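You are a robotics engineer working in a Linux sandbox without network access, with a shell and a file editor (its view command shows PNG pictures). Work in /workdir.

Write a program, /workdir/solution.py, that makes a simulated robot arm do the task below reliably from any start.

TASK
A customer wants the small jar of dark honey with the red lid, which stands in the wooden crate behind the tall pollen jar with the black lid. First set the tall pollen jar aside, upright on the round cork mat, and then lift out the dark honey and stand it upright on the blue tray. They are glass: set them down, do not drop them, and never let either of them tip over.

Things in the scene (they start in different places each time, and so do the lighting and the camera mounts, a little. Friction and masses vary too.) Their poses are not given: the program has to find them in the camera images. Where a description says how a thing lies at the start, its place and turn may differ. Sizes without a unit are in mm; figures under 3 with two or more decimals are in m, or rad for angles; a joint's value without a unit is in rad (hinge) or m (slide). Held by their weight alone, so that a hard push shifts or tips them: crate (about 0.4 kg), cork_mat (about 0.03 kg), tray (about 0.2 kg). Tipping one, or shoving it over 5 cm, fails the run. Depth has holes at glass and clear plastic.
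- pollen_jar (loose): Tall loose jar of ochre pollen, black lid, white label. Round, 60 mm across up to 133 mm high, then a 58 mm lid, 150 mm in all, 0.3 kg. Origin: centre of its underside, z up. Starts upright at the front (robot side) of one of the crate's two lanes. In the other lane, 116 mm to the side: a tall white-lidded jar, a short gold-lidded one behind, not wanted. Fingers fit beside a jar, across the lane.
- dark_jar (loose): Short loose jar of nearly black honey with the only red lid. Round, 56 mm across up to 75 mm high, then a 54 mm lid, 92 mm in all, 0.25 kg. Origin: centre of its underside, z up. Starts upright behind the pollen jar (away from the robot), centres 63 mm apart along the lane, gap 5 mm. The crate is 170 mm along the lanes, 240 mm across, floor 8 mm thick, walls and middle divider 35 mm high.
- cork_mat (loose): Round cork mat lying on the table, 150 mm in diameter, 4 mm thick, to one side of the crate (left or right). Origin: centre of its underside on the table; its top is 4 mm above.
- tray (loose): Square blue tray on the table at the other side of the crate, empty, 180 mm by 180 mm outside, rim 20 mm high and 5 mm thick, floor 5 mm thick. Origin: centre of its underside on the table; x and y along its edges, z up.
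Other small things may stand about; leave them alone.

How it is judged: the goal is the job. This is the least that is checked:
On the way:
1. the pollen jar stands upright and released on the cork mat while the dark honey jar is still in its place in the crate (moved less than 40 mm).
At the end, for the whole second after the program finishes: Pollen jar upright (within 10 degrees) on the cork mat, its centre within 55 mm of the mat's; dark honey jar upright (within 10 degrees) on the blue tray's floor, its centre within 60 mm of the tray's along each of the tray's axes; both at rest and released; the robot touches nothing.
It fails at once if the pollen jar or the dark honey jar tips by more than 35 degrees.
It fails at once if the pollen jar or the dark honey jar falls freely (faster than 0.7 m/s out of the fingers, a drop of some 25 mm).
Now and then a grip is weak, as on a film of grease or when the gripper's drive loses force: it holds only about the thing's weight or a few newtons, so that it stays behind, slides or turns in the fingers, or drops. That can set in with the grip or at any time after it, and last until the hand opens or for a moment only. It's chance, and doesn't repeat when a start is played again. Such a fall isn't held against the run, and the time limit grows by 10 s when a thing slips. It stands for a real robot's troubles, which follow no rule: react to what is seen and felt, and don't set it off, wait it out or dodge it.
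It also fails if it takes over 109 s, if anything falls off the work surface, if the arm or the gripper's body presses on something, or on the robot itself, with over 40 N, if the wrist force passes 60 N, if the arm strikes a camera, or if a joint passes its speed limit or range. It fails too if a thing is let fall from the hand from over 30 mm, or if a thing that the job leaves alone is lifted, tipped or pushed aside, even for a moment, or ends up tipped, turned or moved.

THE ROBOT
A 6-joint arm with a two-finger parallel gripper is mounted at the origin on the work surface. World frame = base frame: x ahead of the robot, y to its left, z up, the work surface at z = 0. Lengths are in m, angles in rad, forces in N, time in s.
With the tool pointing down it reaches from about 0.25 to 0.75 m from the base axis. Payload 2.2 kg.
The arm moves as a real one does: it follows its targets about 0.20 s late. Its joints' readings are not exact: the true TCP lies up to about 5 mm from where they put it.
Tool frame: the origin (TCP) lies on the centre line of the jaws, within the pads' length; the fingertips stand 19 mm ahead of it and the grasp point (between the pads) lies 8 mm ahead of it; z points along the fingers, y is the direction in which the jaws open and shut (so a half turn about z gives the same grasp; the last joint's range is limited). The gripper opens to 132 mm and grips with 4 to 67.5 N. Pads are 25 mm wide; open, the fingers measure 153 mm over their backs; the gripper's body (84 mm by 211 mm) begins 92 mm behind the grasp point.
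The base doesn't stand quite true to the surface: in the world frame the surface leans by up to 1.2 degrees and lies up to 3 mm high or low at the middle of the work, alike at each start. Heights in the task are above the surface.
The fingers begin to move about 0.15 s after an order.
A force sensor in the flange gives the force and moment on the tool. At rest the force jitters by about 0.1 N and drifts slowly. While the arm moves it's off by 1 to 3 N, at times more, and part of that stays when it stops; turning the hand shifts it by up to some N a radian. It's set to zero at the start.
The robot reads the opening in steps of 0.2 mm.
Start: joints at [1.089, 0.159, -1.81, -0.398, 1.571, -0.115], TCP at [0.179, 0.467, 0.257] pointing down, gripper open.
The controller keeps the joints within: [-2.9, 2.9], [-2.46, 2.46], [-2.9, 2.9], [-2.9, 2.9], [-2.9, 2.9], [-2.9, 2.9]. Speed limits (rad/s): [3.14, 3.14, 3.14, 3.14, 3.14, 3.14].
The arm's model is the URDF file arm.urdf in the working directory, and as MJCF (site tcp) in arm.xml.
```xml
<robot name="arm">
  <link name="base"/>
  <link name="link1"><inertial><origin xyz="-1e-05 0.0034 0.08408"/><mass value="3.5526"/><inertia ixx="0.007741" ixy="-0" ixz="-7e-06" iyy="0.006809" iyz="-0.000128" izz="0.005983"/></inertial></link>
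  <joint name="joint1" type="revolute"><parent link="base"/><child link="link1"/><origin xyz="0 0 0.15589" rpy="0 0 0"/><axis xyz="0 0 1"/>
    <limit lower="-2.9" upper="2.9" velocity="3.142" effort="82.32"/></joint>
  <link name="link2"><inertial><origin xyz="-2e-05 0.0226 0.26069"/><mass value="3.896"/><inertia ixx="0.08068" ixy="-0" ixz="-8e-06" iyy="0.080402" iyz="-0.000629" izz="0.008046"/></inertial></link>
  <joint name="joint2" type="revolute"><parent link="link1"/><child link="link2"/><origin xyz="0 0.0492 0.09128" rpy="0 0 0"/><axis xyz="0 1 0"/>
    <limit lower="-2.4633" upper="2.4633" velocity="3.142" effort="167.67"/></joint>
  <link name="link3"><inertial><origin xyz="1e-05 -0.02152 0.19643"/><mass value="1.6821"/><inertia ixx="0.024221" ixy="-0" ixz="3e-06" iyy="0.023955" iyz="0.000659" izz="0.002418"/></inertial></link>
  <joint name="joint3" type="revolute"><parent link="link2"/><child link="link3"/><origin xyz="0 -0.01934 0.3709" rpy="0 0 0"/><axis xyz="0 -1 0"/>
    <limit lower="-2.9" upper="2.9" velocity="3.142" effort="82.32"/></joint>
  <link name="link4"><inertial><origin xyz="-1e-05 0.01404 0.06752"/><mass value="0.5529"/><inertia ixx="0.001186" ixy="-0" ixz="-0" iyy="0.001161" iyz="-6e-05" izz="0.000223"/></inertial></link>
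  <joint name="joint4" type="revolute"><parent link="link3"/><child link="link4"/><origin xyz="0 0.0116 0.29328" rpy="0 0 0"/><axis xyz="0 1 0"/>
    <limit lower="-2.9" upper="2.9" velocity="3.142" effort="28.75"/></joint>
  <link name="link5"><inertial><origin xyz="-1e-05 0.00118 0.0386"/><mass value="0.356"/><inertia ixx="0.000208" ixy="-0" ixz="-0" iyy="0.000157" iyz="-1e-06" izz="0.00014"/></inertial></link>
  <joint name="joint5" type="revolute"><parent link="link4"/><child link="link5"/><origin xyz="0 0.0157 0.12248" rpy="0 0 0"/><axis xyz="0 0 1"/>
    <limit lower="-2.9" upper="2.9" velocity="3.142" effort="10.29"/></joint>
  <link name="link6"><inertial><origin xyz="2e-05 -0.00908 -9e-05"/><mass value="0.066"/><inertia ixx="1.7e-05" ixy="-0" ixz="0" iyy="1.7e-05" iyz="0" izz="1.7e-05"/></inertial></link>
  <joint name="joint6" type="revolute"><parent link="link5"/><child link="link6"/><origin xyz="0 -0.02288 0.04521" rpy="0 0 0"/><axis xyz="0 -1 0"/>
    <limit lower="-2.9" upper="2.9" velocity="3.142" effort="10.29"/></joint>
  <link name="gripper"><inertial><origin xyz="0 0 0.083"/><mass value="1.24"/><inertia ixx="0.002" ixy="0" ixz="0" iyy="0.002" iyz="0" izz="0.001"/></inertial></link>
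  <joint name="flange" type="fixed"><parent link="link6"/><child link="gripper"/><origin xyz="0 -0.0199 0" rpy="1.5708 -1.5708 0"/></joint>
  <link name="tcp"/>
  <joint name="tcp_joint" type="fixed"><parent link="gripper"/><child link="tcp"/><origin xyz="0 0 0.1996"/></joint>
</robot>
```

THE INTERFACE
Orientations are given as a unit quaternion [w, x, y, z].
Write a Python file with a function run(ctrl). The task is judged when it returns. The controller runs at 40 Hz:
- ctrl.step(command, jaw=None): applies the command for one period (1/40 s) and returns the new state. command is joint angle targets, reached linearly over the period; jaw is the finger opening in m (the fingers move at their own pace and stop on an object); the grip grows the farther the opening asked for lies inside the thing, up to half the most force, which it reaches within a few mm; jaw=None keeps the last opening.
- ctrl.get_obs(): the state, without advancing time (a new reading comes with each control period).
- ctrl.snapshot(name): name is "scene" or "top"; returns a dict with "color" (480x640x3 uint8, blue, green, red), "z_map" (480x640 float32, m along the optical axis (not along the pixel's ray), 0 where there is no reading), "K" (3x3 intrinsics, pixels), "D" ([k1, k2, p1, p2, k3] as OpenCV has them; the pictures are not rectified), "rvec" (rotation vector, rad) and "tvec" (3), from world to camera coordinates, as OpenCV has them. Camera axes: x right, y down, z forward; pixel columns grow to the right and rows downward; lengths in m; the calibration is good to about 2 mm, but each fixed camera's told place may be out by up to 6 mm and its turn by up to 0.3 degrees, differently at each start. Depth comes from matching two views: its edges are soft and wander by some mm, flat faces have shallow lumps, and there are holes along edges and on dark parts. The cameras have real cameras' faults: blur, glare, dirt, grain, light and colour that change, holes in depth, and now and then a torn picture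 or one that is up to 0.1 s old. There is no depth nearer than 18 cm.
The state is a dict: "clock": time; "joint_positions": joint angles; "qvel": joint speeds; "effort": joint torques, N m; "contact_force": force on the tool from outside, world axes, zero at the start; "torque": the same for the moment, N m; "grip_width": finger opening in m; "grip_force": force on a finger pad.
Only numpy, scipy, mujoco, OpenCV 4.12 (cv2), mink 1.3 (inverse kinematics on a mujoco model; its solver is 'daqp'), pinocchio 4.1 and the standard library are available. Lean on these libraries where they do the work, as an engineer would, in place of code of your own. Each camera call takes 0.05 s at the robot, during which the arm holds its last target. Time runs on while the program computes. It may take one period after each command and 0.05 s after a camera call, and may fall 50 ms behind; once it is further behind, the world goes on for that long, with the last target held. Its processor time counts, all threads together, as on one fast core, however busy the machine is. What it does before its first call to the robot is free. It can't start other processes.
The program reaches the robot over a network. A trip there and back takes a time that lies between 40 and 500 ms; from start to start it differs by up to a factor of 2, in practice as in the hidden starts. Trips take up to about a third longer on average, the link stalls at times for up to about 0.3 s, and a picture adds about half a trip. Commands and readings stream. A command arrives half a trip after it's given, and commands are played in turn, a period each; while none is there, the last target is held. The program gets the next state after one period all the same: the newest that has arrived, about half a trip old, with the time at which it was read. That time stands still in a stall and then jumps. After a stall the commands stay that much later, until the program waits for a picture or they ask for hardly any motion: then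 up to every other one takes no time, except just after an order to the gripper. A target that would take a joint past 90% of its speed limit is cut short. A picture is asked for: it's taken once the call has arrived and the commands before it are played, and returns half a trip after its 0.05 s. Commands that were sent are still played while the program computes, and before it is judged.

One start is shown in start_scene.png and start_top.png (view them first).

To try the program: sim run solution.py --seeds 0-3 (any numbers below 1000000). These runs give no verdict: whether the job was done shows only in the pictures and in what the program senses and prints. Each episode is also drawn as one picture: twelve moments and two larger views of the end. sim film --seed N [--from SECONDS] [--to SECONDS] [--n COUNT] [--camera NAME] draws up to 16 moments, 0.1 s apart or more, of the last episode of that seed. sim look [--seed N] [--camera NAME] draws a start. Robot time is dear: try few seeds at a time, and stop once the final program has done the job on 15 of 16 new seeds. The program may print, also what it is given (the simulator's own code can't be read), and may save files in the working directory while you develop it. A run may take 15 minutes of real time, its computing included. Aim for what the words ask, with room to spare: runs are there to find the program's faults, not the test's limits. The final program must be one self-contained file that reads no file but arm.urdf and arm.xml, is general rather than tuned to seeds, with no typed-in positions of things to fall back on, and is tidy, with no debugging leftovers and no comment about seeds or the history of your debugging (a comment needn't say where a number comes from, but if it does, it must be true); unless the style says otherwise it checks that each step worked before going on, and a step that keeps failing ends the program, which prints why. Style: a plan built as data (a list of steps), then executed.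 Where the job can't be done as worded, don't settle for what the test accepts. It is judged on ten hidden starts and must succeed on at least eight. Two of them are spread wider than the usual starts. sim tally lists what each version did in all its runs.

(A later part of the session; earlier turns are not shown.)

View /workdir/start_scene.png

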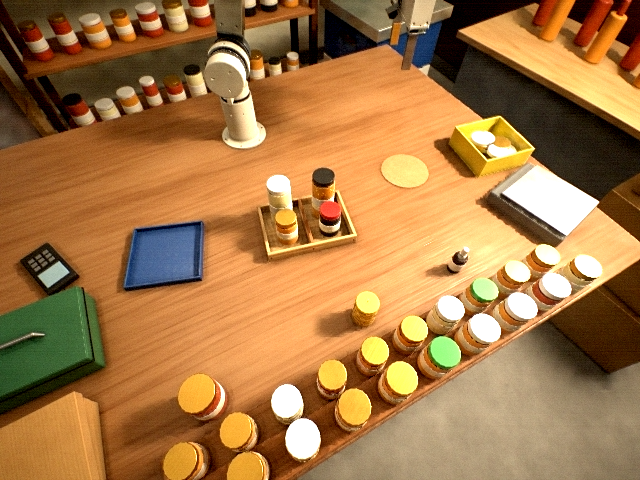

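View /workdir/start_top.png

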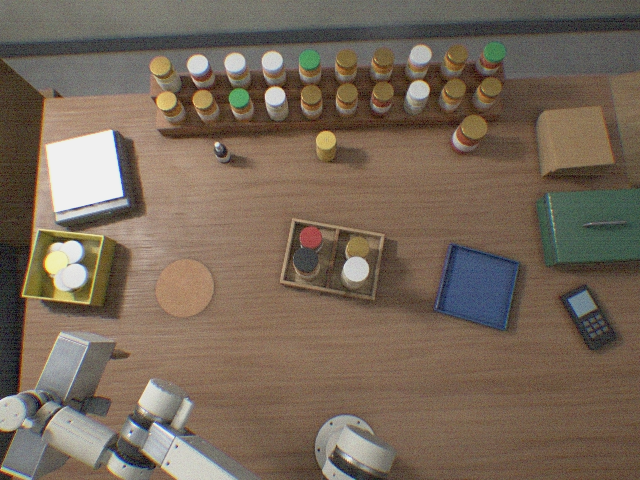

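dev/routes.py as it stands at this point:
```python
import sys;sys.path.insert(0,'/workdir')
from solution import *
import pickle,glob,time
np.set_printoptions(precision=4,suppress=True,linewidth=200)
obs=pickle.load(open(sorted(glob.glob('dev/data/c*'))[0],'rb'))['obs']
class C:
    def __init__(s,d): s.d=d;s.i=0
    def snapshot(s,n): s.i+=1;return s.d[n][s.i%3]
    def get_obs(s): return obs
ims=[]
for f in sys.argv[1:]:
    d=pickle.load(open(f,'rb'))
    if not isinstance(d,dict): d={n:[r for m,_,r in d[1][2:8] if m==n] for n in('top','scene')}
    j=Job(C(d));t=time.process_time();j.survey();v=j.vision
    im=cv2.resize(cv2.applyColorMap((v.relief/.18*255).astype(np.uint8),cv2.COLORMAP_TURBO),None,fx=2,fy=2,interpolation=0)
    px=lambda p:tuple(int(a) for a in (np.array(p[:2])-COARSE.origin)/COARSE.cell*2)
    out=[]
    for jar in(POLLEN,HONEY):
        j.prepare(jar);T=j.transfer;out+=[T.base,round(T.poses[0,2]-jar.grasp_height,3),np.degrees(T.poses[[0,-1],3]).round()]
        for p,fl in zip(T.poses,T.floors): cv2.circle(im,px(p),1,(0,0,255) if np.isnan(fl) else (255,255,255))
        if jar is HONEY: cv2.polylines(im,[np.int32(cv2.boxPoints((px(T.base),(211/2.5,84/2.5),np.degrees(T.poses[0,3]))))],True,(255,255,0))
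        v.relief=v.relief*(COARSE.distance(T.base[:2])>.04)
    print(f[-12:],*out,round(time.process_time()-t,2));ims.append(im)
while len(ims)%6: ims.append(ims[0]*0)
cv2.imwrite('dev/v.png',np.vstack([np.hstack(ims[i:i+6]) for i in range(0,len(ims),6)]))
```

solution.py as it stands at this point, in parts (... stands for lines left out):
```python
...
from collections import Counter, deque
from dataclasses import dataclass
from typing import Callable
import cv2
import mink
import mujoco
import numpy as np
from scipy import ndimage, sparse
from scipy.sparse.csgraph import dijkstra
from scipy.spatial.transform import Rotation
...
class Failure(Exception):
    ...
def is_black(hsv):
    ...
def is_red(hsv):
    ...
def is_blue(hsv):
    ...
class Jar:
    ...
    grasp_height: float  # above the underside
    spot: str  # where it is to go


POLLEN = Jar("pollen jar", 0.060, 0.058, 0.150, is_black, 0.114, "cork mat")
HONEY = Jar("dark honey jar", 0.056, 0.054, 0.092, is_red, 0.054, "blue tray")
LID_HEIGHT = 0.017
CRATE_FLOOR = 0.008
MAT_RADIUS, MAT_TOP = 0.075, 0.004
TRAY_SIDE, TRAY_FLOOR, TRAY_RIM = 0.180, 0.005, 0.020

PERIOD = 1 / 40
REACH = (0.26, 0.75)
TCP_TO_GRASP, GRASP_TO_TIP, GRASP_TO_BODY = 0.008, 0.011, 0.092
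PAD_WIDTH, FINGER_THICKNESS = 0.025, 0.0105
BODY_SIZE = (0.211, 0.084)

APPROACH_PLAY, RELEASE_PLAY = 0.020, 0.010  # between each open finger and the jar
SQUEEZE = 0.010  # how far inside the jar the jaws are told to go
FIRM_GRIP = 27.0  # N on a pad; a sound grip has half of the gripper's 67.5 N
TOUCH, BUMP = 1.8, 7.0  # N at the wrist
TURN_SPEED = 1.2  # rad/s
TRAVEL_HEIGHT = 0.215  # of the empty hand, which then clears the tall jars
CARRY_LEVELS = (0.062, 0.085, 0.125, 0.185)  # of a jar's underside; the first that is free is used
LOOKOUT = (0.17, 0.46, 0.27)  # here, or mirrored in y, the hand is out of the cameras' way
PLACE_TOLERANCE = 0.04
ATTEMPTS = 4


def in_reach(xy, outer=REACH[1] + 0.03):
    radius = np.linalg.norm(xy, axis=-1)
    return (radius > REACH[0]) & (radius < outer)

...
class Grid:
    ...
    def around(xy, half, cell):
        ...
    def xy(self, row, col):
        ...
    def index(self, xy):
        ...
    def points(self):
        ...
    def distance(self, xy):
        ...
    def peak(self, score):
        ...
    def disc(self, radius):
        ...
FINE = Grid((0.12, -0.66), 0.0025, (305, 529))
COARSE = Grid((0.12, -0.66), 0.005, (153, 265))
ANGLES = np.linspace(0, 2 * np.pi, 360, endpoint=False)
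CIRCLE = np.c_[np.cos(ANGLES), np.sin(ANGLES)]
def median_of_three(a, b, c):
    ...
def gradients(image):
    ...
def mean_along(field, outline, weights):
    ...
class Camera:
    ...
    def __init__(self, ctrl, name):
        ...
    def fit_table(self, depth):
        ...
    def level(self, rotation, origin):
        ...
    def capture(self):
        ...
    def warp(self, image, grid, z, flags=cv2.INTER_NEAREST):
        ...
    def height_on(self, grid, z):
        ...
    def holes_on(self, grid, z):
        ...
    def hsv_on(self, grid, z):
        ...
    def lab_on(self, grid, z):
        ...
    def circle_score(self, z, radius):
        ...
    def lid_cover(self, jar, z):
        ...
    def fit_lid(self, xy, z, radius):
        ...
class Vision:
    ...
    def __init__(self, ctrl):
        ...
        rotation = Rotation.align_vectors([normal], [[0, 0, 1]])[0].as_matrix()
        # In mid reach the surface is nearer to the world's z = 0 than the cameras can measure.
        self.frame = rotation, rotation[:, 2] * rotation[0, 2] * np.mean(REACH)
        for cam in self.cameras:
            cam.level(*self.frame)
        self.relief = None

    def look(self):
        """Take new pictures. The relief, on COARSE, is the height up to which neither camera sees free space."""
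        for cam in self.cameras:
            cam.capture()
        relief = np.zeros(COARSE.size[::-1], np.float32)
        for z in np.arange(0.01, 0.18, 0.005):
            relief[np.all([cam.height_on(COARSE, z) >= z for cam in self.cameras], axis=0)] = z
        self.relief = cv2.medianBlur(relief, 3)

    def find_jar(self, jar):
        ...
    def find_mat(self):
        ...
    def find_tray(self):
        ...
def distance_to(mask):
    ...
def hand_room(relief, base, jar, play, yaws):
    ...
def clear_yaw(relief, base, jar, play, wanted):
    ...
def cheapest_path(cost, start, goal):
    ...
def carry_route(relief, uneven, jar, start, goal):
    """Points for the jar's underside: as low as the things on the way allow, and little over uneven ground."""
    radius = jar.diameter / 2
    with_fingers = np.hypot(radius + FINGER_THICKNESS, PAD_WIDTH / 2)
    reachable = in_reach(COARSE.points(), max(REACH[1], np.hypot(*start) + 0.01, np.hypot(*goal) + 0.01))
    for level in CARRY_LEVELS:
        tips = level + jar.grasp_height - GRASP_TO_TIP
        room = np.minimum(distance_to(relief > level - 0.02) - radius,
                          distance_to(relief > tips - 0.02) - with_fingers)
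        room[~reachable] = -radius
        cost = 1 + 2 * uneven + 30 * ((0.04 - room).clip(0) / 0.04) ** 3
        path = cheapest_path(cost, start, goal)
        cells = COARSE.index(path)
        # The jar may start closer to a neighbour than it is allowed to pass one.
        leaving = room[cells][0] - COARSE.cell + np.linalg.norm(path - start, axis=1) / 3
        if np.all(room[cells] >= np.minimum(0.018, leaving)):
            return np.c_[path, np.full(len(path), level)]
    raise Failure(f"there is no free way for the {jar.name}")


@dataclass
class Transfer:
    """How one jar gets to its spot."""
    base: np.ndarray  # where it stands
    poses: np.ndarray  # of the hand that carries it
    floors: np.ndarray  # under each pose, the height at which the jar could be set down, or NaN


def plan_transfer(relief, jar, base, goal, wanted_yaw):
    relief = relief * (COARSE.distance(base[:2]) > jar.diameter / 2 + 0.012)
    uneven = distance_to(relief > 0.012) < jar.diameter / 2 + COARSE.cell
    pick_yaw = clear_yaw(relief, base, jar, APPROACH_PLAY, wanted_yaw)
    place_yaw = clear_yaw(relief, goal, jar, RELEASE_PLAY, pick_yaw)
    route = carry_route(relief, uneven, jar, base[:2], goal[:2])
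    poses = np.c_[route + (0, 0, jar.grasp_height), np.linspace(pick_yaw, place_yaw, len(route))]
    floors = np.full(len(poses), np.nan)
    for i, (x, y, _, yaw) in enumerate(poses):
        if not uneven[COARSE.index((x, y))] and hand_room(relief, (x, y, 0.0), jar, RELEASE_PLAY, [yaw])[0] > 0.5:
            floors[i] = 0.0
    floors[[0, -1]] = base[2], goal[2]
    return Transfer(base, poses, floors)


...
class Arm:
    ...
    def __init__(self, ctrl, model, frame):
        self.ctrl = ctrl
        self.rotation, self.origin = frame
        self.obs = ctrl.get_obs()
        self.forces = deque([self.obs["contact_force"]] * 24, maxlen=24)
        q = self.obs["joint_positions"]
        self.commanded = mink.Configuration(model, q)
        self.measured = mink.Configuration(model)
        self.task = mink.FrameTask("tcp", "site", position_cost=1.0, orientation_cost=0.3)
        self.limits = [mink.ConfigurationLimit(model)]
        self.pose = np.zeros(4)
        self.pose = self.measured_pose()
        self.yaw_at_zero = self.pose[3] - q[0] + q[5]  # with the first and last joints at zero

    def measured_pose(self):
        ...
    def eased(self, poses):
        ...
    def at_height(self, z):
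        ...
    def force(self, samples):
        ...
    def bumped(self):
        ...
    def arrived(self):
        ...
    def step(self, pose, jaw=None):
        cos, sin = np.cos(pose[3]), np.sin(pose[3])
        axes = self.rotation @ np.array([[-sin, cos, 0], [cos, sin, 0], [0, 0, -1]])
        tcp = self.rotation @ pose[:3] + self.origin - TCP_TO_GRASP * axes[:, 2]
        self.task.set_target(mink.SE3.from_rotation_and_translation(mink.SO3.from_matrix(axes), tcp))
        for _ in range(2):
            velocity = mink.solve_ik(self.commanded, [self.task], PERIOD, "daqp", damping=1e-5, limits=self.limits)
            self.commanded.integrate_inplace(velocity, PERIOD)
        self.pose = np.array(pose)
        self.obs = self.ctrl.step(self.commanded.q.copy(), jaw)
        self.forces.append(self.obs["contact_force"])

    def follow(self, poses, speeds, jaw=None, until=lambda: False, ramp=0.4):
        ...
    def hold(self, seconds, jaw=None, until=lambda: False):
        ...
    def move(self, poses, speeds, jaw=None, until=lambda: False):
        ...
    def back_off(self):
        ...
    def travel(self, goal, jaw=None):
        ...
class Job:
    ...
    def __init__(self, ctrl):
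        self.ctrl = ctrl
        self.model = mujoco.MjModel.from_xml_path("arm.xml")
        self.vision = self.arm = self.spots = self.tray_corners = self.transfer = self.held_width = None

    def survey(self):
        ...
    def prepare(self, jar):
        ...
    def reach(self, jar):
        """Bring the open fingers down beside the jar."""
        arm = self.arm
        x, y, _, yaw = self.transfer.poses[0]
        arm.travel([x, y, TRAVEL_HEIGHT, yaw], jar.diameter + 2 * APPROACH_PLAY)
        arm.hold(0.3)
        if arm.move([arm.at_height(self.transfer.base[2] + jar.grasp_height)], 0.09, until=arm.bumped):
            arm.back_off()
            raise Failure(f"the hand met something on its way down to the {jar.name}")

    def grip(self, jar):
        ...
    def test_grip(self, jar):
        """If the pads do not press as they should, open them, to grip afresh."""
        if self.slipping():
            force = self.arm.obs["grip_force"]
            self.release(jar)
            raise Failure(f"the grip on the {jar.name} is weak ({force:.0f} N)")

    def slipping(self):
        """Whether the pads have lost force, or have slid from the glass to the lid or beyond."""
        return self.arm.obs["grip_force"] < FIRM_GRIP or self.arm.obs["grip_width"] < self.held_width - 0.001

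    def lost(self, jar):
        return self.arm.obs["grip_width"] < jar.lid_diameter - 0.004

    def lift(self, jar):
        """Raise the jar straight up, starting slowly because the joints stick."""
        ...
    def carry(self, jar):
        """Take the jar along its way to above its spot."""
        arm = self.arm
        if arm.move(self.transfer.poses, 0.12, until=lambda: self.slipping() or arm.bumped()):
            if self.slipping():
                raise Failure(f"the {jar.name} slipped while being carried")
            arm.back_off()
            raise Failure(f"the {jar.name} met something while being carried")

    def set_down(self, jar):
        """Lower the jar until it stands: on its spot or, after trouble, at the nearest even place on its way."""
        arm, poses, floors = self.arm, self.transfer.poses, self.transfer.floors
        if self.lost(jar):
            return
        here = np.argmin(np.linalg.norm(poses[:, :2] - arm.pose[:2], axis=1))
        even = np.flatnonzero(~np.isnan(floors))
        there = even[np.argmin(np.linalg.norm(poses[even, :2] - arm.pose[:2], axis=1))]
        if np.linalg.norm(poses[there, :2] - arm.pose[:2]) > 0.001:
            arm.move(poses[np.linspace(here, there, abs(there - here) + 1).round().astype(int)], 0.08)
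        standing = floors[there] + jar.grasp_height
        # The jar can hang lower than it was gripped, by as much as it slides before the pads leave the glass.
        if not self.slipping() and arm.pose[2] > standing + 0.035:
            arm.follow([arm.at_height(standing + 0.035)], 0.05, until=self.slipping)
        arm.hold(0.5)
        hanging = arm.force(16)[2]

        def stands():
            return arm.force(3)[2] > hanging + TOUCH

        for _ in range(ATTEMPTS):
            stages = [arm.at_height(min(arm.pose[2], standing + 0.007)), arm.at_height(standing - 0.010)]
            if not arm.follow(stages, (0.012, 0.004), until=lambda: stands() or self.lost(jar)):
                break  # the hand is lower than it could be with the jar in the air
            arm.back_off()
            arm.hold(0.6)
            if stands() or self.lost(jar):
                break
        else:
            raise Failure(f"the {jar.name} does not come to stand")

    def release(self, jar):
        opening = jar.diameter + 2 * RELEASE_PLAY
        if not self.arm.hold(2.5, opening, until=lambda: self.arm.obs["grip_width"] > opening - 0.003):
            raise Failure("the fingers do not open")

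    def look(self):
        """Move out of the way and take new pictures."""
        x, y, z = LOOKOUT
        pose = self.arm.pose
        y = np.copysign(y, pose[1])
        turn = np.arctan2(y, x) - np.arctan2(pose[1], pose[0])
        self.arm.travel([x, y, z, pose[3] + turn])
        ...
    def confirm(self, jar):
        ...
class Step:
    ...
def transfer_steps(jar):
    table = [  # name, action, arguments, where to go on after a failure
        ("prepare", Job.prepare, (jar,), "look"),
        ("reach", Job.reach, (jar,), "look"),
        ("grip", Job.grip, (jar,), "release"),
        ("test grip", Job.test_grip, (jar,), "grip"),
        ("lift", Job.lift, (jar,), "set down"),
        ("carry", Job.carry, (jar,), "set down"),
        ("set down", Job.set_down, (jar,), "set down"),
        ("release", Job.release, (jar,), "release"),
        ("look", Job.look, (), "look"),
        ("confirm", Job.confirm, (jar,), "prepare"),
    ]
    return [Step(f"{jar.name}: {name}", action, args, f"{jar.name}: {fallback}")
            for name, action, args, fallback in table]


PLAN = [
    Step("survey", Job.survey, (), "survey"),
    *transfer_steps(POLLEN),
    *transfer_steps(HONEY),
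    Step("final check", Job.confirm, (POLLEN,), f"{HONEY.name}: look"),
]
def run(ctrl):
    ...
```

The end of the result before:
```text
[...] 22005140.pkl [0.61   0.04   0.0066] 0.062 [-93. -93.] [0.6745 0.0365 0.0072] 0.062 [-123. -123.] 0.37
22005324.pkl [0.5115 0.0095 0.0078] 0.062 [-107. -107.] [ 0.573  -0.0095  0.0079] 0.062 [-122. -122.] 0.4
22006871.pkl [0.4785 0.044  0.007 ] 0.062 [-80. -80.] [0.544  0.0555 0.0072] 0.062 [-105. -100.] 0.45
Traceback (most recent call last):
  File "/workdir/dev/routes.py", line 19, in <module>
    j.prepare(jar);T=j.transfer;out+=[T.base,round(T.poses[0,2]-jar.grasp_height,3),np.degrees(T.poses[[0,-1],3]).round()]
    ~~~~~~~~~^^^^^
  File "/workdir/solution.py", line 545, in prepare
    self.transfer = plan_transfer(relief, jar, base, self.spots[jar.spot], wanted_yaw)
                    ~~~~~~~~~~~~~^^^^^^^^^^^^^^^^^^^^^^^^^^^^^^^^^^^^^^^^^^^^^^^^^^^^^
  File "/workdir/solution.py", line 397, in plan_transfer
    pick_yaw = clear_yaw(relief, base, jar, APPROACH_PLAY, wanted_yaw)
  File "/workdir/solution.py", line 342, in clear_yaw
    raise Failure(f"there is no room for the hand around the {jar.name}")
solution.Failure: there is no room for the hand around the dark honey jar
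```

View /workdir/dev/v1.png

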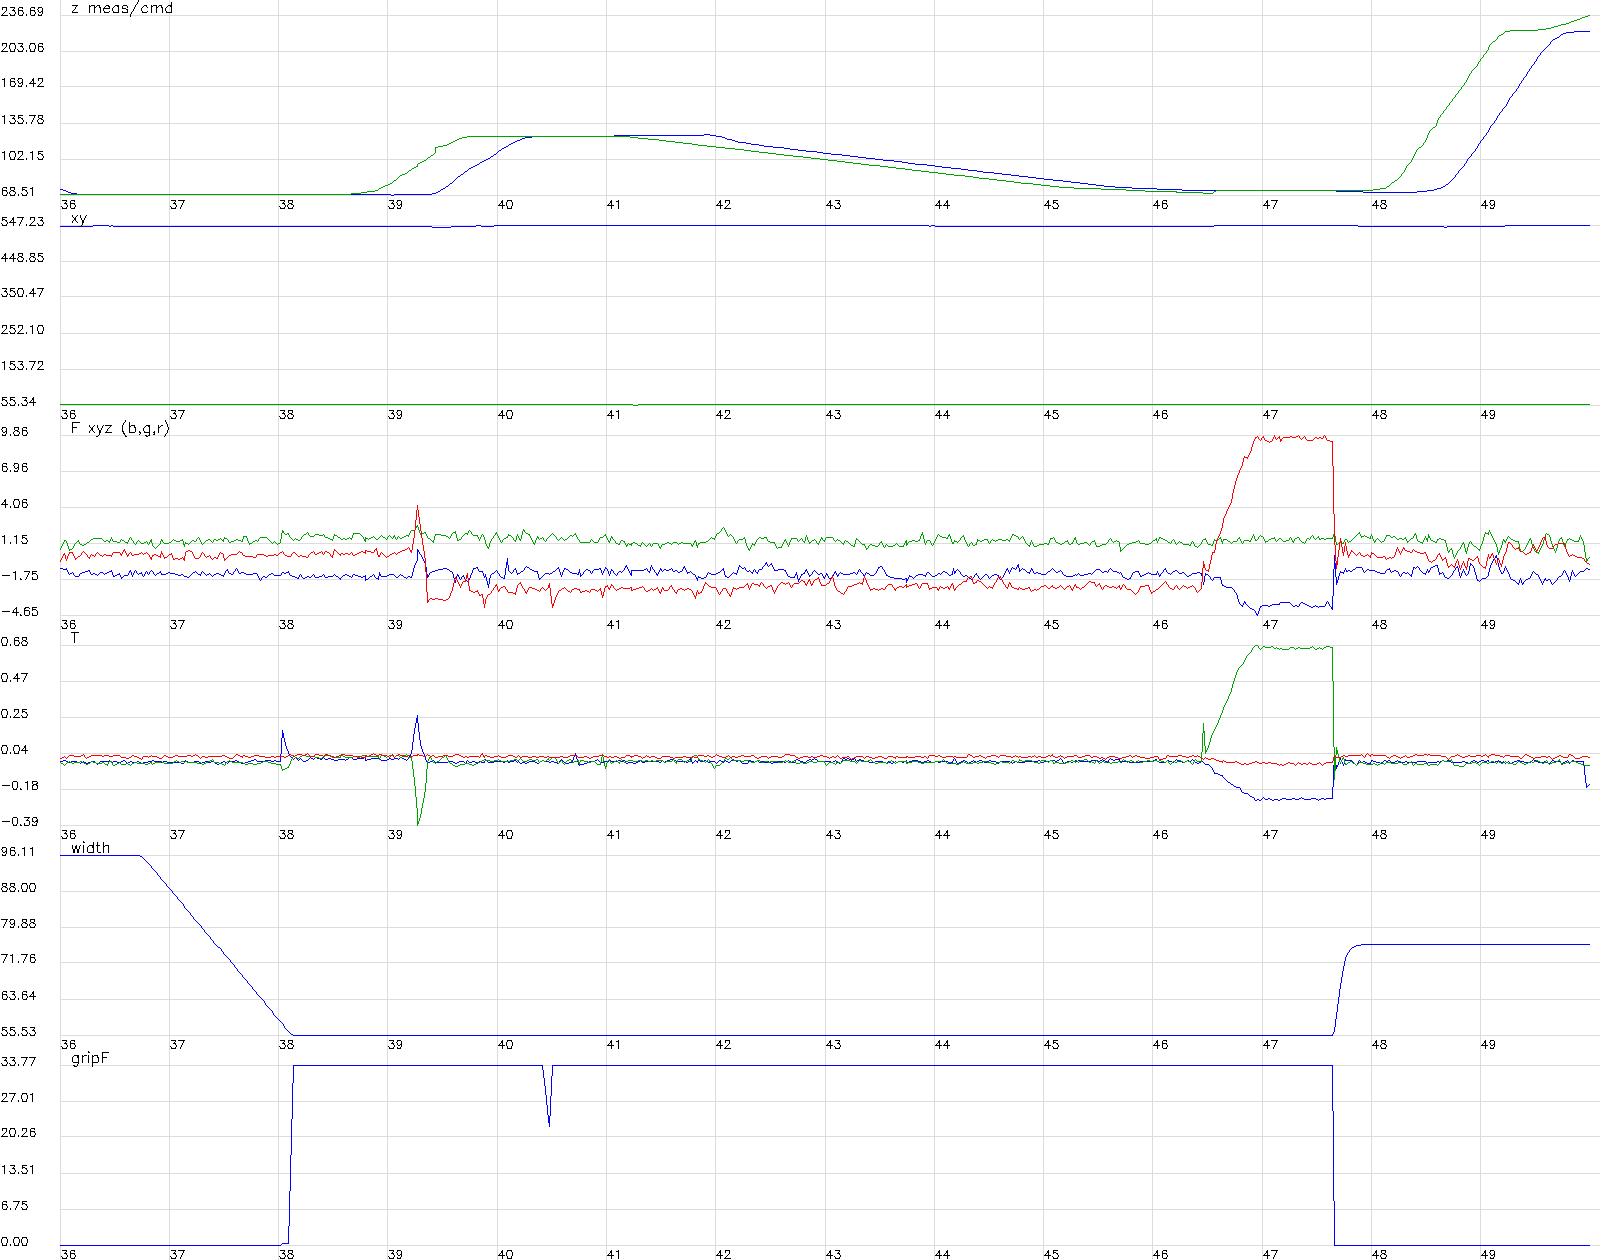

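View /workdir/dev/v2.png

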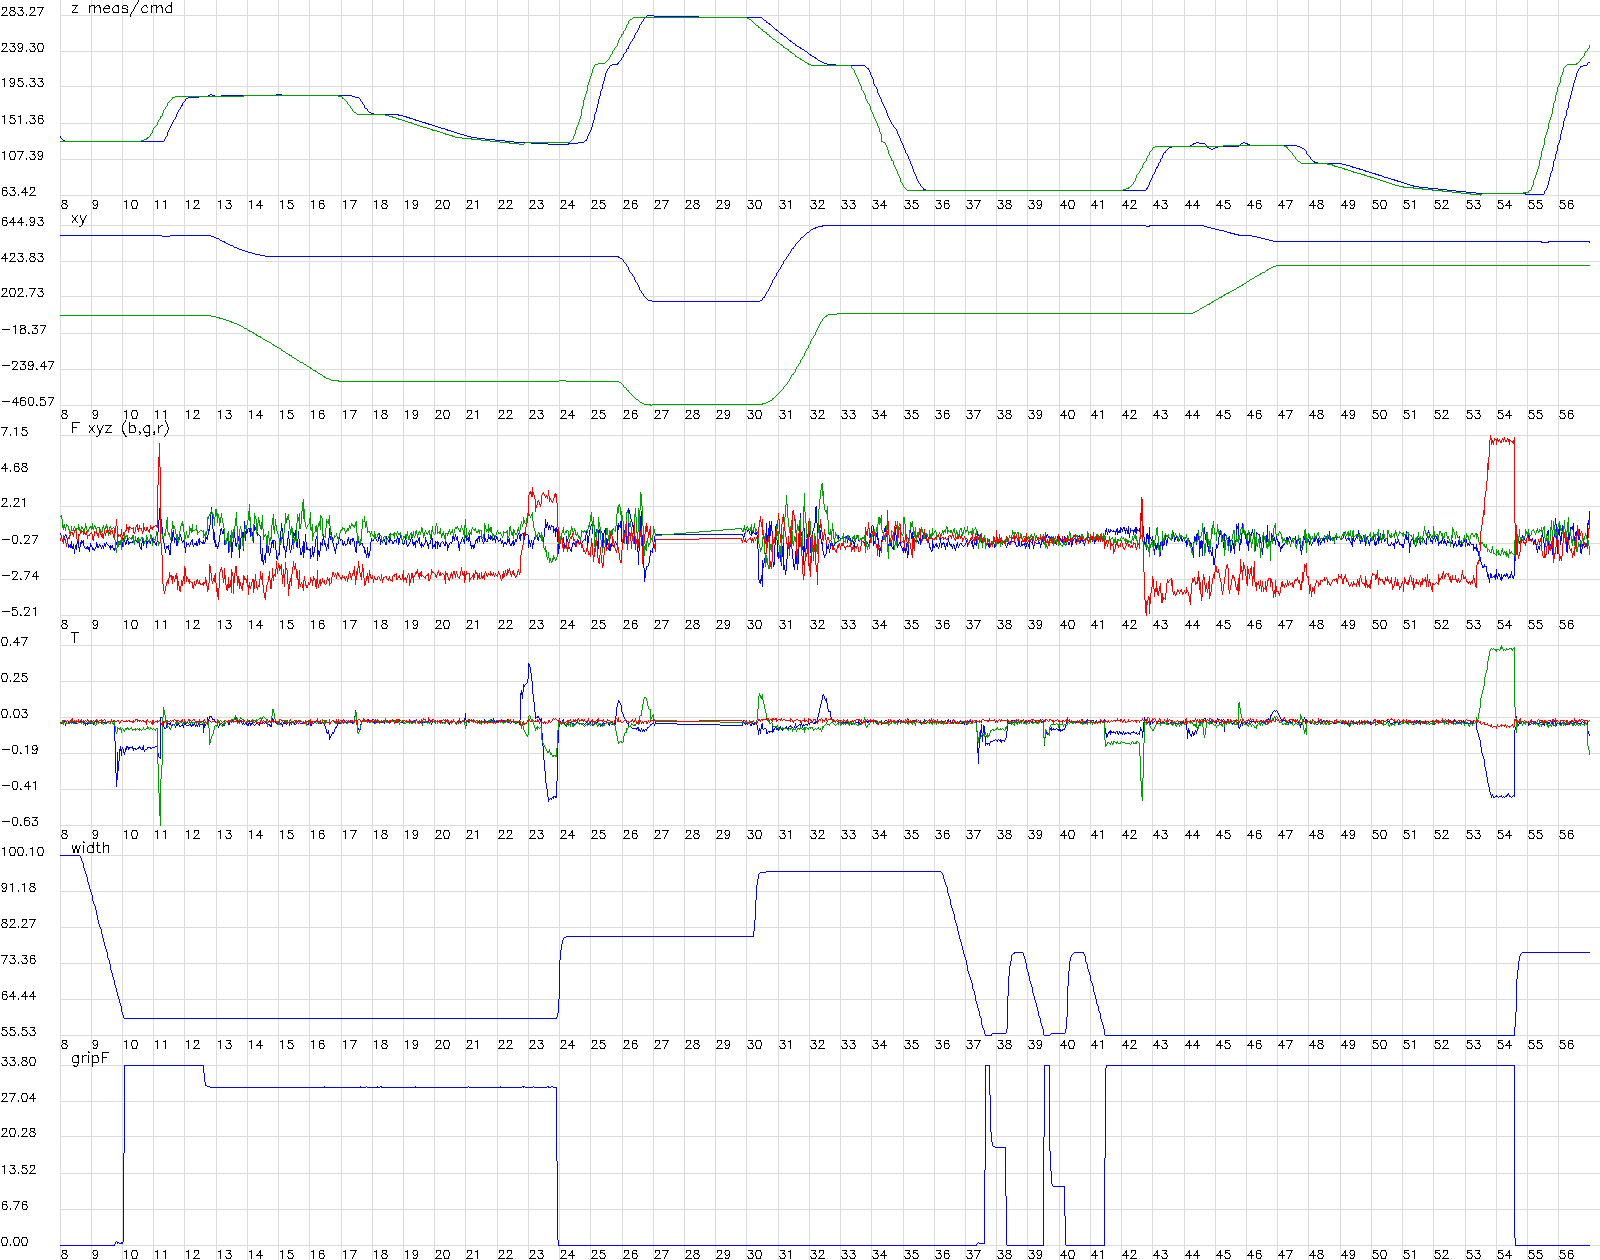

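```bash
cd /workdir; python - <<'E'
s=open('solution.py').read()
def rep(a,b):
    global s
    assert s.count(a)==1,a
    s=s.replace(a,b)
rep("FIRM_GRIP = 27.0","FIRM_GRIP = 32.0")
rep("(0.062, 0.085,","(0.068, 0.09,")
rep("ATTEMPTS = 4","ATTEMPTS = 6")
rep('''maxlen=24)
''','''maxlen=24)
        self.pad_forces = deque([self.obs["grip_force"]], maxlen=8)
''')
rep('''        self.forces.append(self.obs["contact_force"])
''','''        self.forces.append(self.obs["contact_force"])
        self.pad_forces.append(self.obs["grip_force"])
''')
rep('''        if self.slipping():
            force = self.arm.obs["grip_force"]
            self.release(jar)''','''        force = self.arm.obs["grip_force"]
        if force < FIRM_GRIP:
            self.release(jar)''')
rep('''have lost force, or have slid from the glass to the lid or beyond."""
        return self.arm.obs["grip_force"] < FIRM_GRIP or''','''have lost force for more than a moment, or have slid off the glass."""
        return max(self.arm.pad_forces) < FIRM_GRIP or''')
open('solution.py','w').write(s)
E
cat > dev/routes.py <<'E'
import sys;sys.path.insert(0,'/workdir')
from solution import *
import solution,pickle
np.set_printoptions(precision=2,suppress=True,linewidth=200)
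cy=solution.clear_yaw
def spy(relief,base,jar,play,w):
    y=cy(relief,base,jar,play,w);out.append('%+3.0f/%.2f'%(np.degrees(y-w),hand_room(relief,base,jar,play,[y])[0]));return y
solution.clear_yaw=spy
ims=[]
for f in sys.argv[1:]:
    log,shots=pickle.load(open(f,'rb'))
    class C:
        i=0
        def snapshot(s,n): s.i+=1;return shots[s.i-1][2]
        def get_obs(s): return log[0][2]
    j=Job(C());j.survey();v=j.vision;out=[];Ts=[]
    sc=[c.circle_score(MAT_TOP,MAT_RADIUS) for c in v.cameras];out.append('mat %s'%np.array([s[FINE.distance(j.spots['cork mat'][:2])<.015].max() for s in sc]))
    px=lambda p:tuple(int(a) for a in (np.array(p[:2])-COARSE.origin)/COARSE.cell*2)
    for jar in(POLLEN,HONEY):
        j.prepare(jar);T=j.transfer;Ts.append(T);out+=[round(T.poses[0,2]-jar.grasp_height,3),np.array([c.lid_cover(jar,jar.height+.004)[FINE.index(T.base[:2])] for c in v.cameras])]
        if jar is POLLEN: v.look()
    im=cv2.resize(cv2.applyColorMap((v.relief/.18*255).astype(np.uint8),cv2.COLORMAP_TURBO),None,fx=2,fy=2,interpolation=0)
    for T in Ts:
        for p,fl in zip(T.poses,T.floors): cv2.circle(im,px(p),1,(0,0,255) if np.isnan(fl) else (255,255,255))
    cv2.polylines(im,[np.int32(cv2.boxPoints((px(T.base),(211/2.5,84/2.5),np.degrees(T.poses[0,3]))))],True,(255,255,0))
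    print(f[-12:],*out);ims.append(im)
while len(ims)%6: ims.append(ims[0]*0)
cv2.imwrite('dev/v.png',np.vstack([np.hstack(ims[i:i+6]) for i in range(0,len(ims),6)]))
E
python dev/routes.py dev/data/r2199* dev/data/r2200*
```

View /workdir/dev/v.png

```text
21995815.pkl mat [0.89 0.85]  +0/1.00  +0/1.00 0.068 [0.95 0.88] -20/1.00  +0/1.00 0.068 [0.98 0.93]
21995901.pkl mat [0.93 0.95]  +0/1.00  +0/1.00 0.068 [0.9  0.87] +30/0.99  +0/1.00 0.068 [0.96 0.92]
21995943.pkl mat [0.69 0.77]  +0/0.99  +0/1.00 0.068 [0.95 0.9 ] -20/1.00  +0/1.00 0.068 [0.98 0.99]
21996244.pkl mat [0.89 0.91]  +0/1.00  +0/1.00 0.068 [0.89 0.87] +30/1.00  +0/1.00 0.068 [0.99 0.9 ]
22005047.pkl mat [0.77 0.79]  +0/1.00  +0/1.00 0.068 [0.93 0.83] -35/1.00  +0/1.00 0.068 [0.94 0.96]
22005140.pkl mat [0.74 0.9 ]  +0/1.00  +0/1.00 0.068 [0.98 0.88] -30/1.00  +0/1.00 0.068 [0.96 0.96]
22005324.pkl mat [0.96 0.97]  +0/1.00  +0/1.00 0.068 [0.93 0.91] -30/1.00  +0/1.00 0.068 [0.88 0.93]
22006871.pkl mat [0.75 0.65]  +0/1.00  +0/1.00 0.068 [0.97 0.8 ] -20/0.94  +0/1.00 0.068 [0.95 0.94]
22009565.pkl mat [0.64 0.7 ]  +0/1.00  +0/1.00 0.068 [0.91 0.83]  +0/1.00  +0/1.00 0.068 [0.94 0.86]
22009816.pkl mat [0.93 0.89]  +0/1.00  +0/1.00 0.068 [0.89 0.75] +25/0.94  +0/1.00 0.068 [0.86 0.85]
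```

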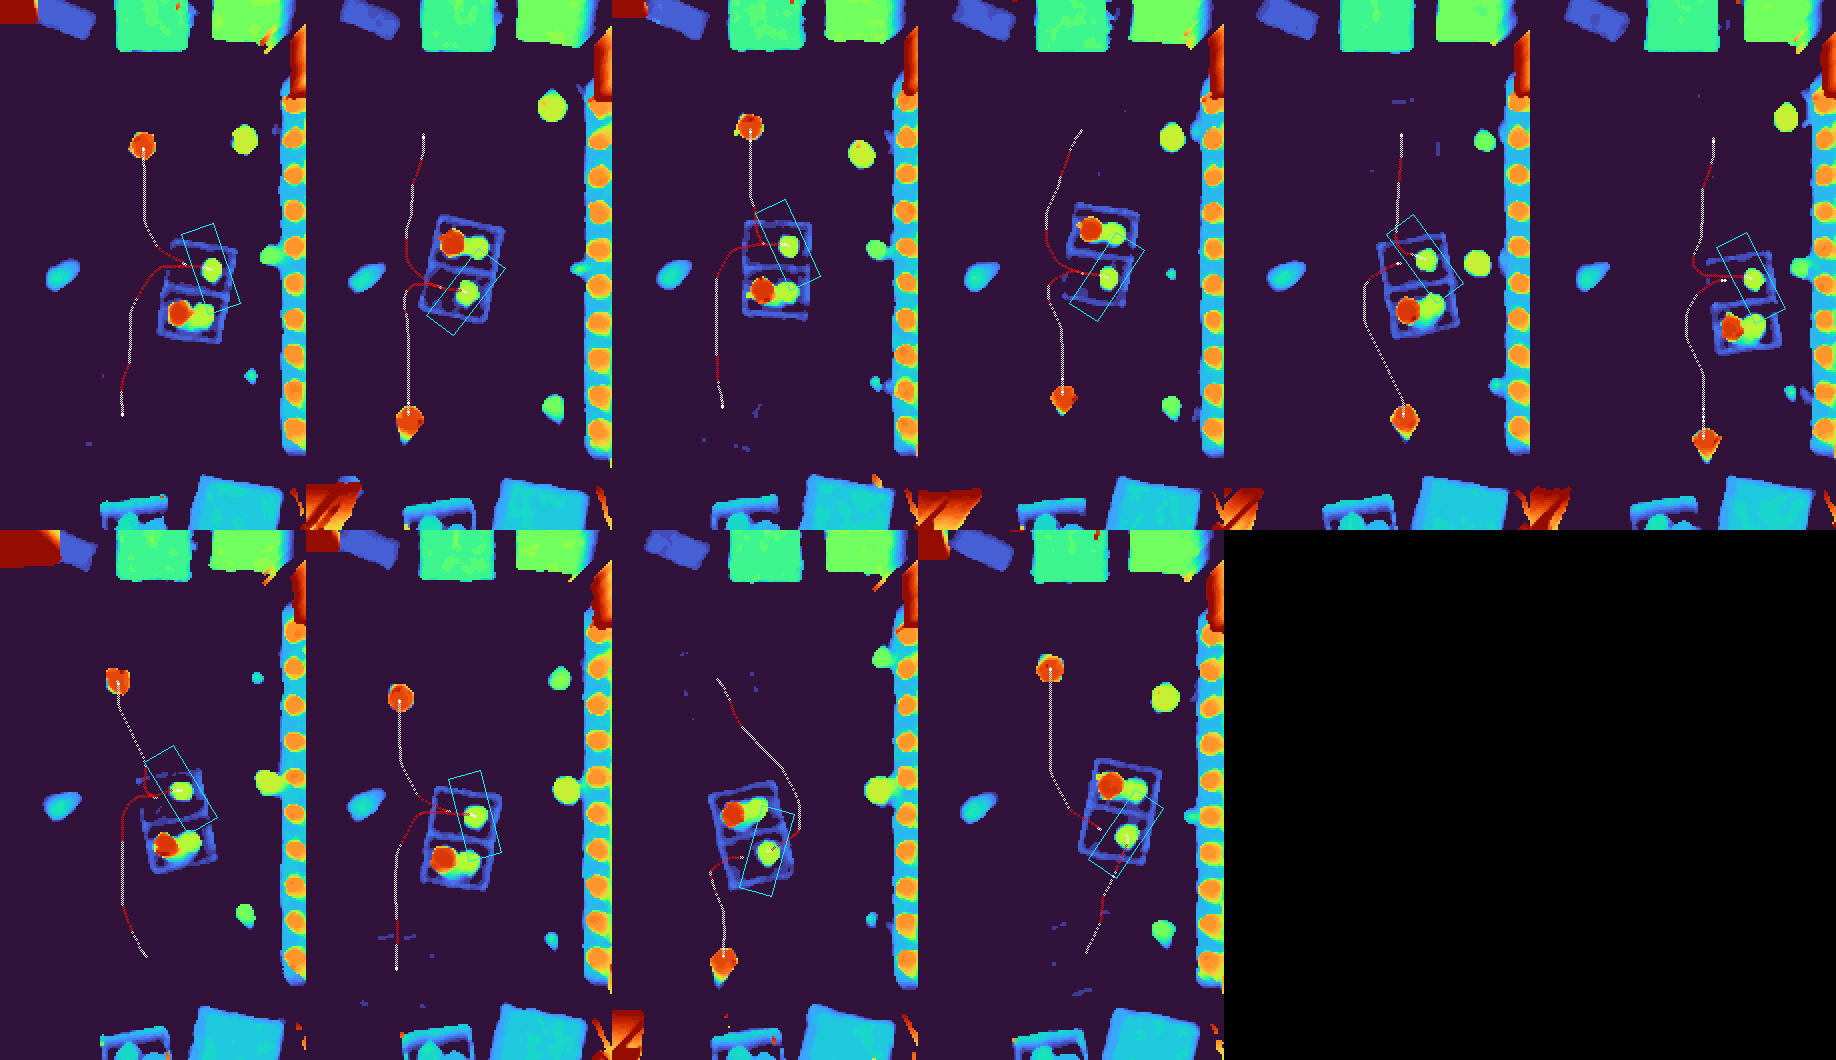

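```bash
cd /workdir; python - <<'E'
s=open('solution.py').read()
def rep(a,b):
    global s
    assert s.count(a)==1,a
    s=s.replace(a,b)
rep('''            relief[np.all([cam.height_on(COARSE, z) >= z for cam in self.cameras], axis=0)] = z
''','''            hidden = [cam.height_on(COARSE, z) >= z for cam in self.cameras]
            if z < CRATE_WALL - 0.012:  # thin walls must survive the cameras' disagreement
                hidden = [ndimage.maximum_filter(mask, 3) for mask in hidden]
            relief[np.all(hidden, axis=0)] = z
''')
rep("CRATE_FLOOR = 0.008","CRATE_FLOOR, CRATE_WALL = 0.008, 0.035")
rep("< jar.diameter / 2 + COARSE.cell","< jar.diameter / 2 + COARSE.cell / 2")
rep("TOUCH, BUMP = 1.8","TOUCH, BUMP = 2.2")
open('solution.py','w').write(s)
E
python dev/routes.py dev/data/r2199* dev/data/r2200* >/dev/null
cat > dev/inject.py <<'E'
_carry=Job.carry;_seen=set()
def _c(self,jar):
    arm=self.arm;step=arm.ctrl.step;n=[0];first=jar.name not in _seen;_seen.add(jar.name)
    def s(q,jaw=None):
        o=step(q,jaw);n[0]+=1
        if jaw is not None: arm.ctrl.step=step
        return dict(o,grip_force=min(20.,o['grip_force'])) if n[0]>(25 if jar is POLLEN else 75) else o
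    if first: arm.ctrl.step=s
    _carry(self,jar)
PLAN=[Step(s.name,_c,s.args,s.on_failure) if s.action is _carry else s for s in PLAN]
E
cat solution.py dev/inject.py dev/wrap.py > dev/injected.py; sim run dev/injected.py --seeds 16 | tee dev/out.txt; python dev/summ.py $(grep LOG dev/out.txt | awk '{print $2}')
```

View /workdir/dev/v.png

```text
seed 16: stopped at 110.70 s: the program stopped with an error, or used up its computing time (110.7 s, 0.7 s of it while the program computed)
  peaks (forces smoothed over 0.04 s; joint_speed as a share of its limit): {'wrist_N': 10.07, 'joint_speed': 0.26}
  printed:
    Traceback (most recent call last):
      File "/workdir/dev/injected.py", line 734, in run
        pickle.dump((log,shots),open('/workdir/dev/data/r%s.pkl'%tag,'wb'))
        ~~~~~~~~~~~^^^^^^^^^^^^^^^^^^^^^^^^^^^^^^^^^^^^^^^^^^^^^^^^^^^^^^^^
    OSError: [Errno 27] File too large
    13.2 s: the pollen jar slipped while being carried; going on with 'pollen jar: set down'.
    29.8 s: the pollen jar does not stand on the cork mat; going on with 'pollen jar: prepare'.
    67.8 s: the dark honey jar slipped while being carried; going on with 'dark honey jar: set down'.
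    84.4 s: the dark honey jar does not stand on the blue tray; going on with 'dark honey jar: prepare'.
    Done: the pollen jar stands on the cork mat and the dark honey on the blue tray.
    LOG 22028207
seed 16 drawn, picture: /workdir/pics/film_16_16.png
1 run
Traceback (most recent call last):
  File "/workdir/dev/summ.py", line 8, in <module>
    log,shots=pickle.load(open('/workdir/dev/data/r%s.pkl'%tag,'rb'))
              ~~~~~~~~~~~^^^^^^^^^^^^^^^^^^^^^^^^^^^^^^^^^^^^^^^^^^^^
_pickle.UnpicklingError: pickle data was truncated
```

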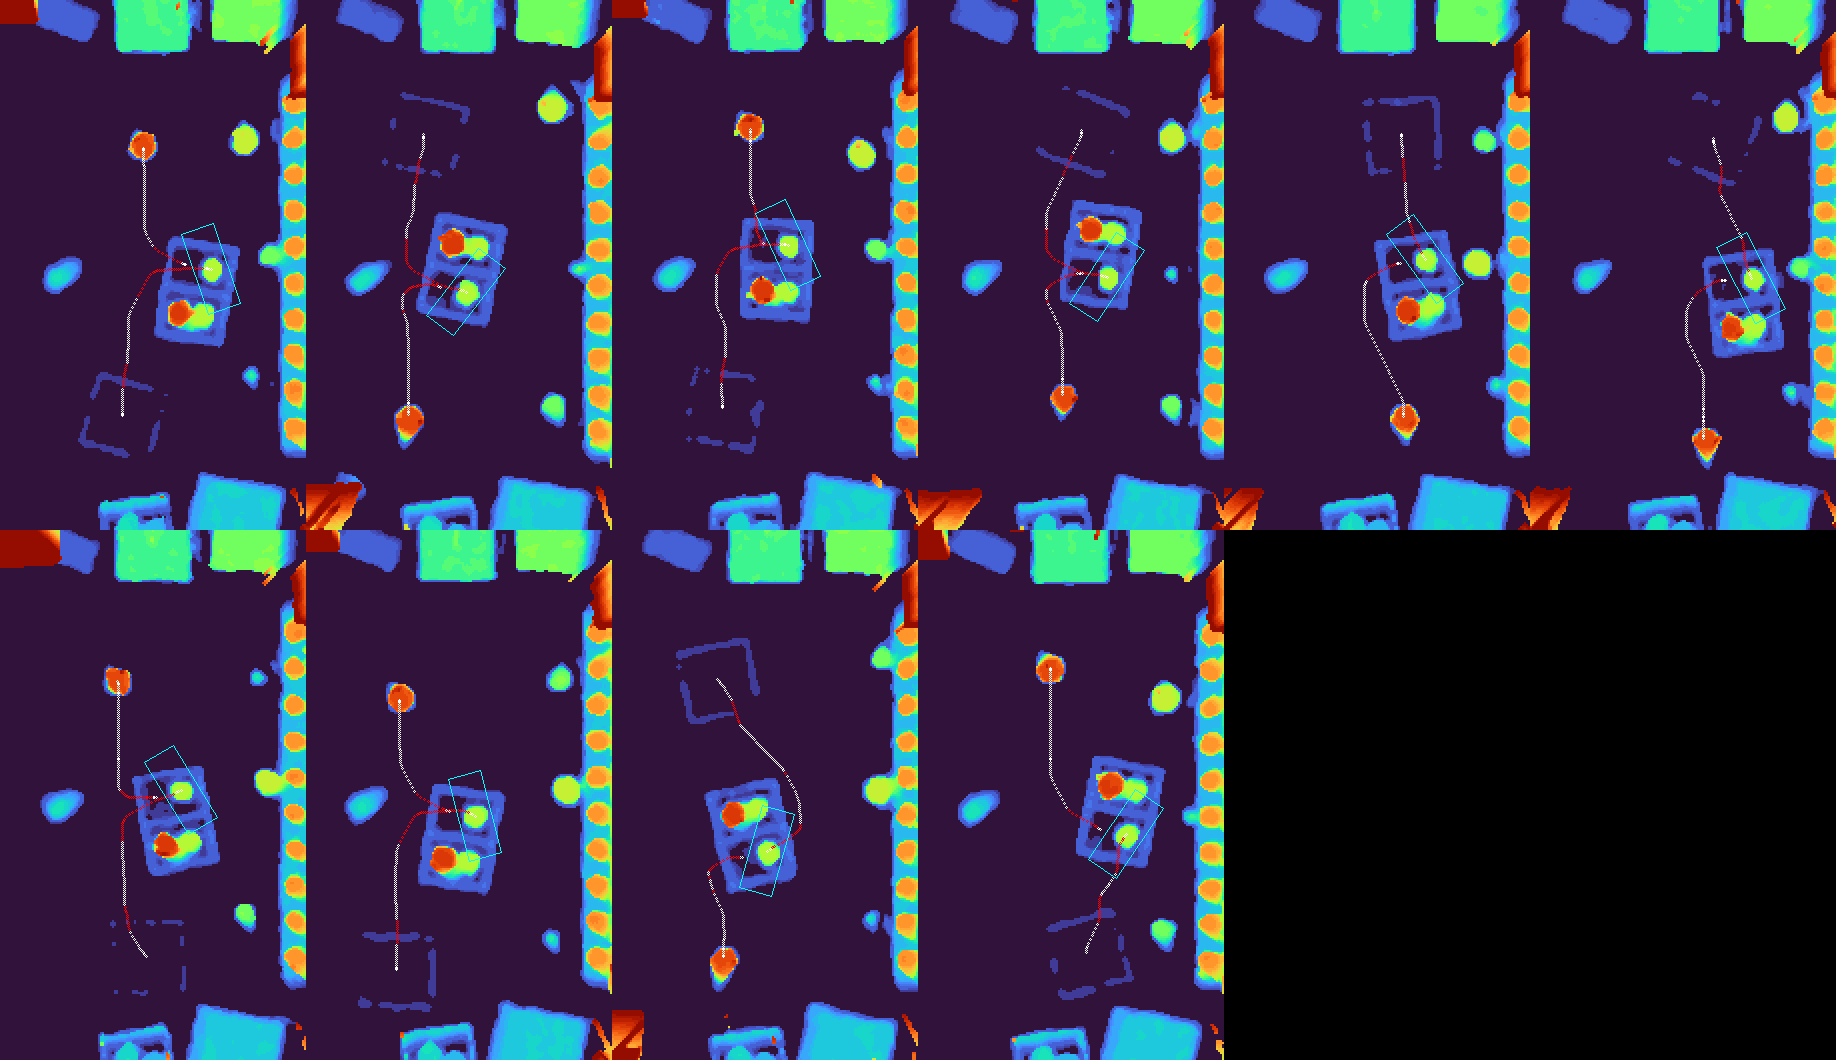

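```bash
cd /workdir; rm dev/data/r22028207.pkl; python - <<'E'
s=open('solution.py').read()
def rep(a,b):
    global s
    assert s.count(a)==1,a
    s=s.replace(a,b)
rep('''could be set down, or NaN
''','''could be set down, or NaN

    def onward_from(self, index):
        return Transfer(np.r_[self.poses[index, :2], self.floors[index]], self.poses[index:], self.floors[index:])
''')
rep('''        self.vision = self.arm = self.spots = self.tray_corners = self.transfer = self.held_width = None
''','''        self.vision = self.arm = self.spots = self.tray_corners = None
        self.transfer = self.held_width = None
        self.remainder = None  # of the transfer, while a jar stands at a known place short of its spot
''')
rep('''        arm.travel([x, y, TRAVEL_HEIGHT, yaw], jar.diameter + 2 * APPROACH_PLAY)
        arm.hold(0.3)
''','''        if np.hypot(x - arm.pose[0], y - arm.pose[1]) > RELEASE_PLAY:
            arm.travel([x, y, TRAVEL_HEIGHT, yaw], jar.diameter + 2 * APPROACH_PLAY)
        arm.hold(0.3)
''')
rep('''    def slipping(self):
        """Whether the pads have lost force for more than a moment, or have slid off the glass."""
        return max(self.arm.pad_forces) < FIRM_GRIP or self.arm.obs["grip_width"] < self.held_width - 0.001
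''','''    def off_glass(self):
        return self.arm.obs["grip_width"] < self.held_width - 0.001

    def slipping(self):
        """Whether the pads have lost force for more than a moment, or have slid up to the lid or beyond."""
        return max(self.arm.pad_forces) < FIRM_GRIP or self.off_glass()
''')
rep('''        if not self.slipping() and arm.pose[2] > standing + 0.035:
            arm.follow([arm.at_height(standing + 0.035)], 0.05, until=self.slipping)
''','''        if not self.off_glass() and arm.pose[2] > standing + 0.035:
            arm.follow([arm.at_height(standing + 0.035)], 0.05, until=self.off_glass)
''')
rep('''            raise Failure(f"the {jar.name} does not come to stand")
''','''            raise Failure(f"the {jar.name} does not come to stand")
        if not self.off_glass() and np.linalg.norm(poses[there, :2] - poses[-1, :2]) > PLACE_TOLERANCE / 2:
            self.remainder = self.transfer.onward_from(there)
''')
rep('''    def look(self):
        """Move out''','''    def test_arrival(self, jar):
        """A jar that was set down early, but never left the pads, needs no new pictures."""
        if self.remainder is not None:
            self.transfer, self.remainder = self.remainder, None
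            raise Failure(f"the {jar.name} was set down short of the {jar.spot}")

    def look(self):
        """Move out''')
rep('''        ("look", Job.look''','''        ("test arrival", Job.test_arrival, (jar,), "reach"),
        ("look", Job.look''')
open('solution.py','w').write(s)
w=open('dev/wrap.py').read()
w=w.replace("pickle.dump((log,shots),","pickle.dump((log,[(n,i,dict(r,z_map=(r['z_map'].clip(0,6)*1e4).astype(np.uint16))) for n,i,r in shots[:38]]),")
open('dev/wrap.py','w').write(w)
for f in('dev/summ.py','dev/routes.py'):
    t=open(f).read().replace("return shots[s.i-1][2]","r=shots[s.i-1][2];return r if r['z_map'].dtype!=np.uint16 else dict(r,z_map=r['z_map'].astype(np.float32)/1e4)");open(f,'w').write(t)
E
cat solution.py dev/inject.py dev/wrap.py > dev/injected.py; sim run dev/injected.py --seeds 17 | tee dev/out.txt; python dev/summ.py $(grep LOG dev/out.txt | awk '{print $2}')
```

```text
seed 17: ran (83.24 s, 0.58 s of it while the program computed)
  peaks (forces smoothed over 0.04 s; joint_speed as a share of its limit): {'wrist_N': 11.0, 'joint_speed': 0.25}
  printed:
    12.4 s: the pollen jar slipped while being carried; going on with 'pollen jar: set down'.
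    21.2 s: the pollen jar was set down short of the cork mat; going on with 'pollen jar: reach'.
    53.0 s: the dark honey jar slipped while being carried; going on with 'dark honey jar: set down'.
    61.1 s: the dark honey jar was set down short of the blue tray; going on with 'dark honey jar: reach'.
    Done: the pollen jar stands on the cork mat and the dark honey on the blue tray.
    LOG 22036364
seed 17 drawn, picture: /workdir/pics/film_17_17.png
1 run
== 22036364 crate [518.5  59.5   7.5] [579.   63.    8.2] {'cork mat': array([423.7, 376.2,   4. ]), 'blue tray': array([ 461.4, -319.1,    5. ])}
  look 38.9 pollen spot [-0.2  7.8 -1.9] dark h moved [-1.   0.   0.3]
  look 79.5 pollen spot [-0.2  7.8 -1.8] dark h spot [ 2.1 -1.4 -1.3]
  grip 9.4-21.1 first touch at w+0.5, width 59.5..59.5 minF 33.7  peak dFz 9.0  z 129.2 -> 121.8
  grip 23.1-35.9 first touch at w+0.2, width 59.5..59.5 minF 33.7  peak dFz 8.9  z 122.5 -> 125.5
  grip 48.6-61.0 first touch at w+13.9, width 55.5..55.5 minF 33.7  peak dFz 10.9  z 69.8 -> 64.0
  grip 63.0-76.0 first touch at w+2.0, width 55.5..55.5 minF 33.7  peak dFz 9.3  z 63.1 -> 67.5
```

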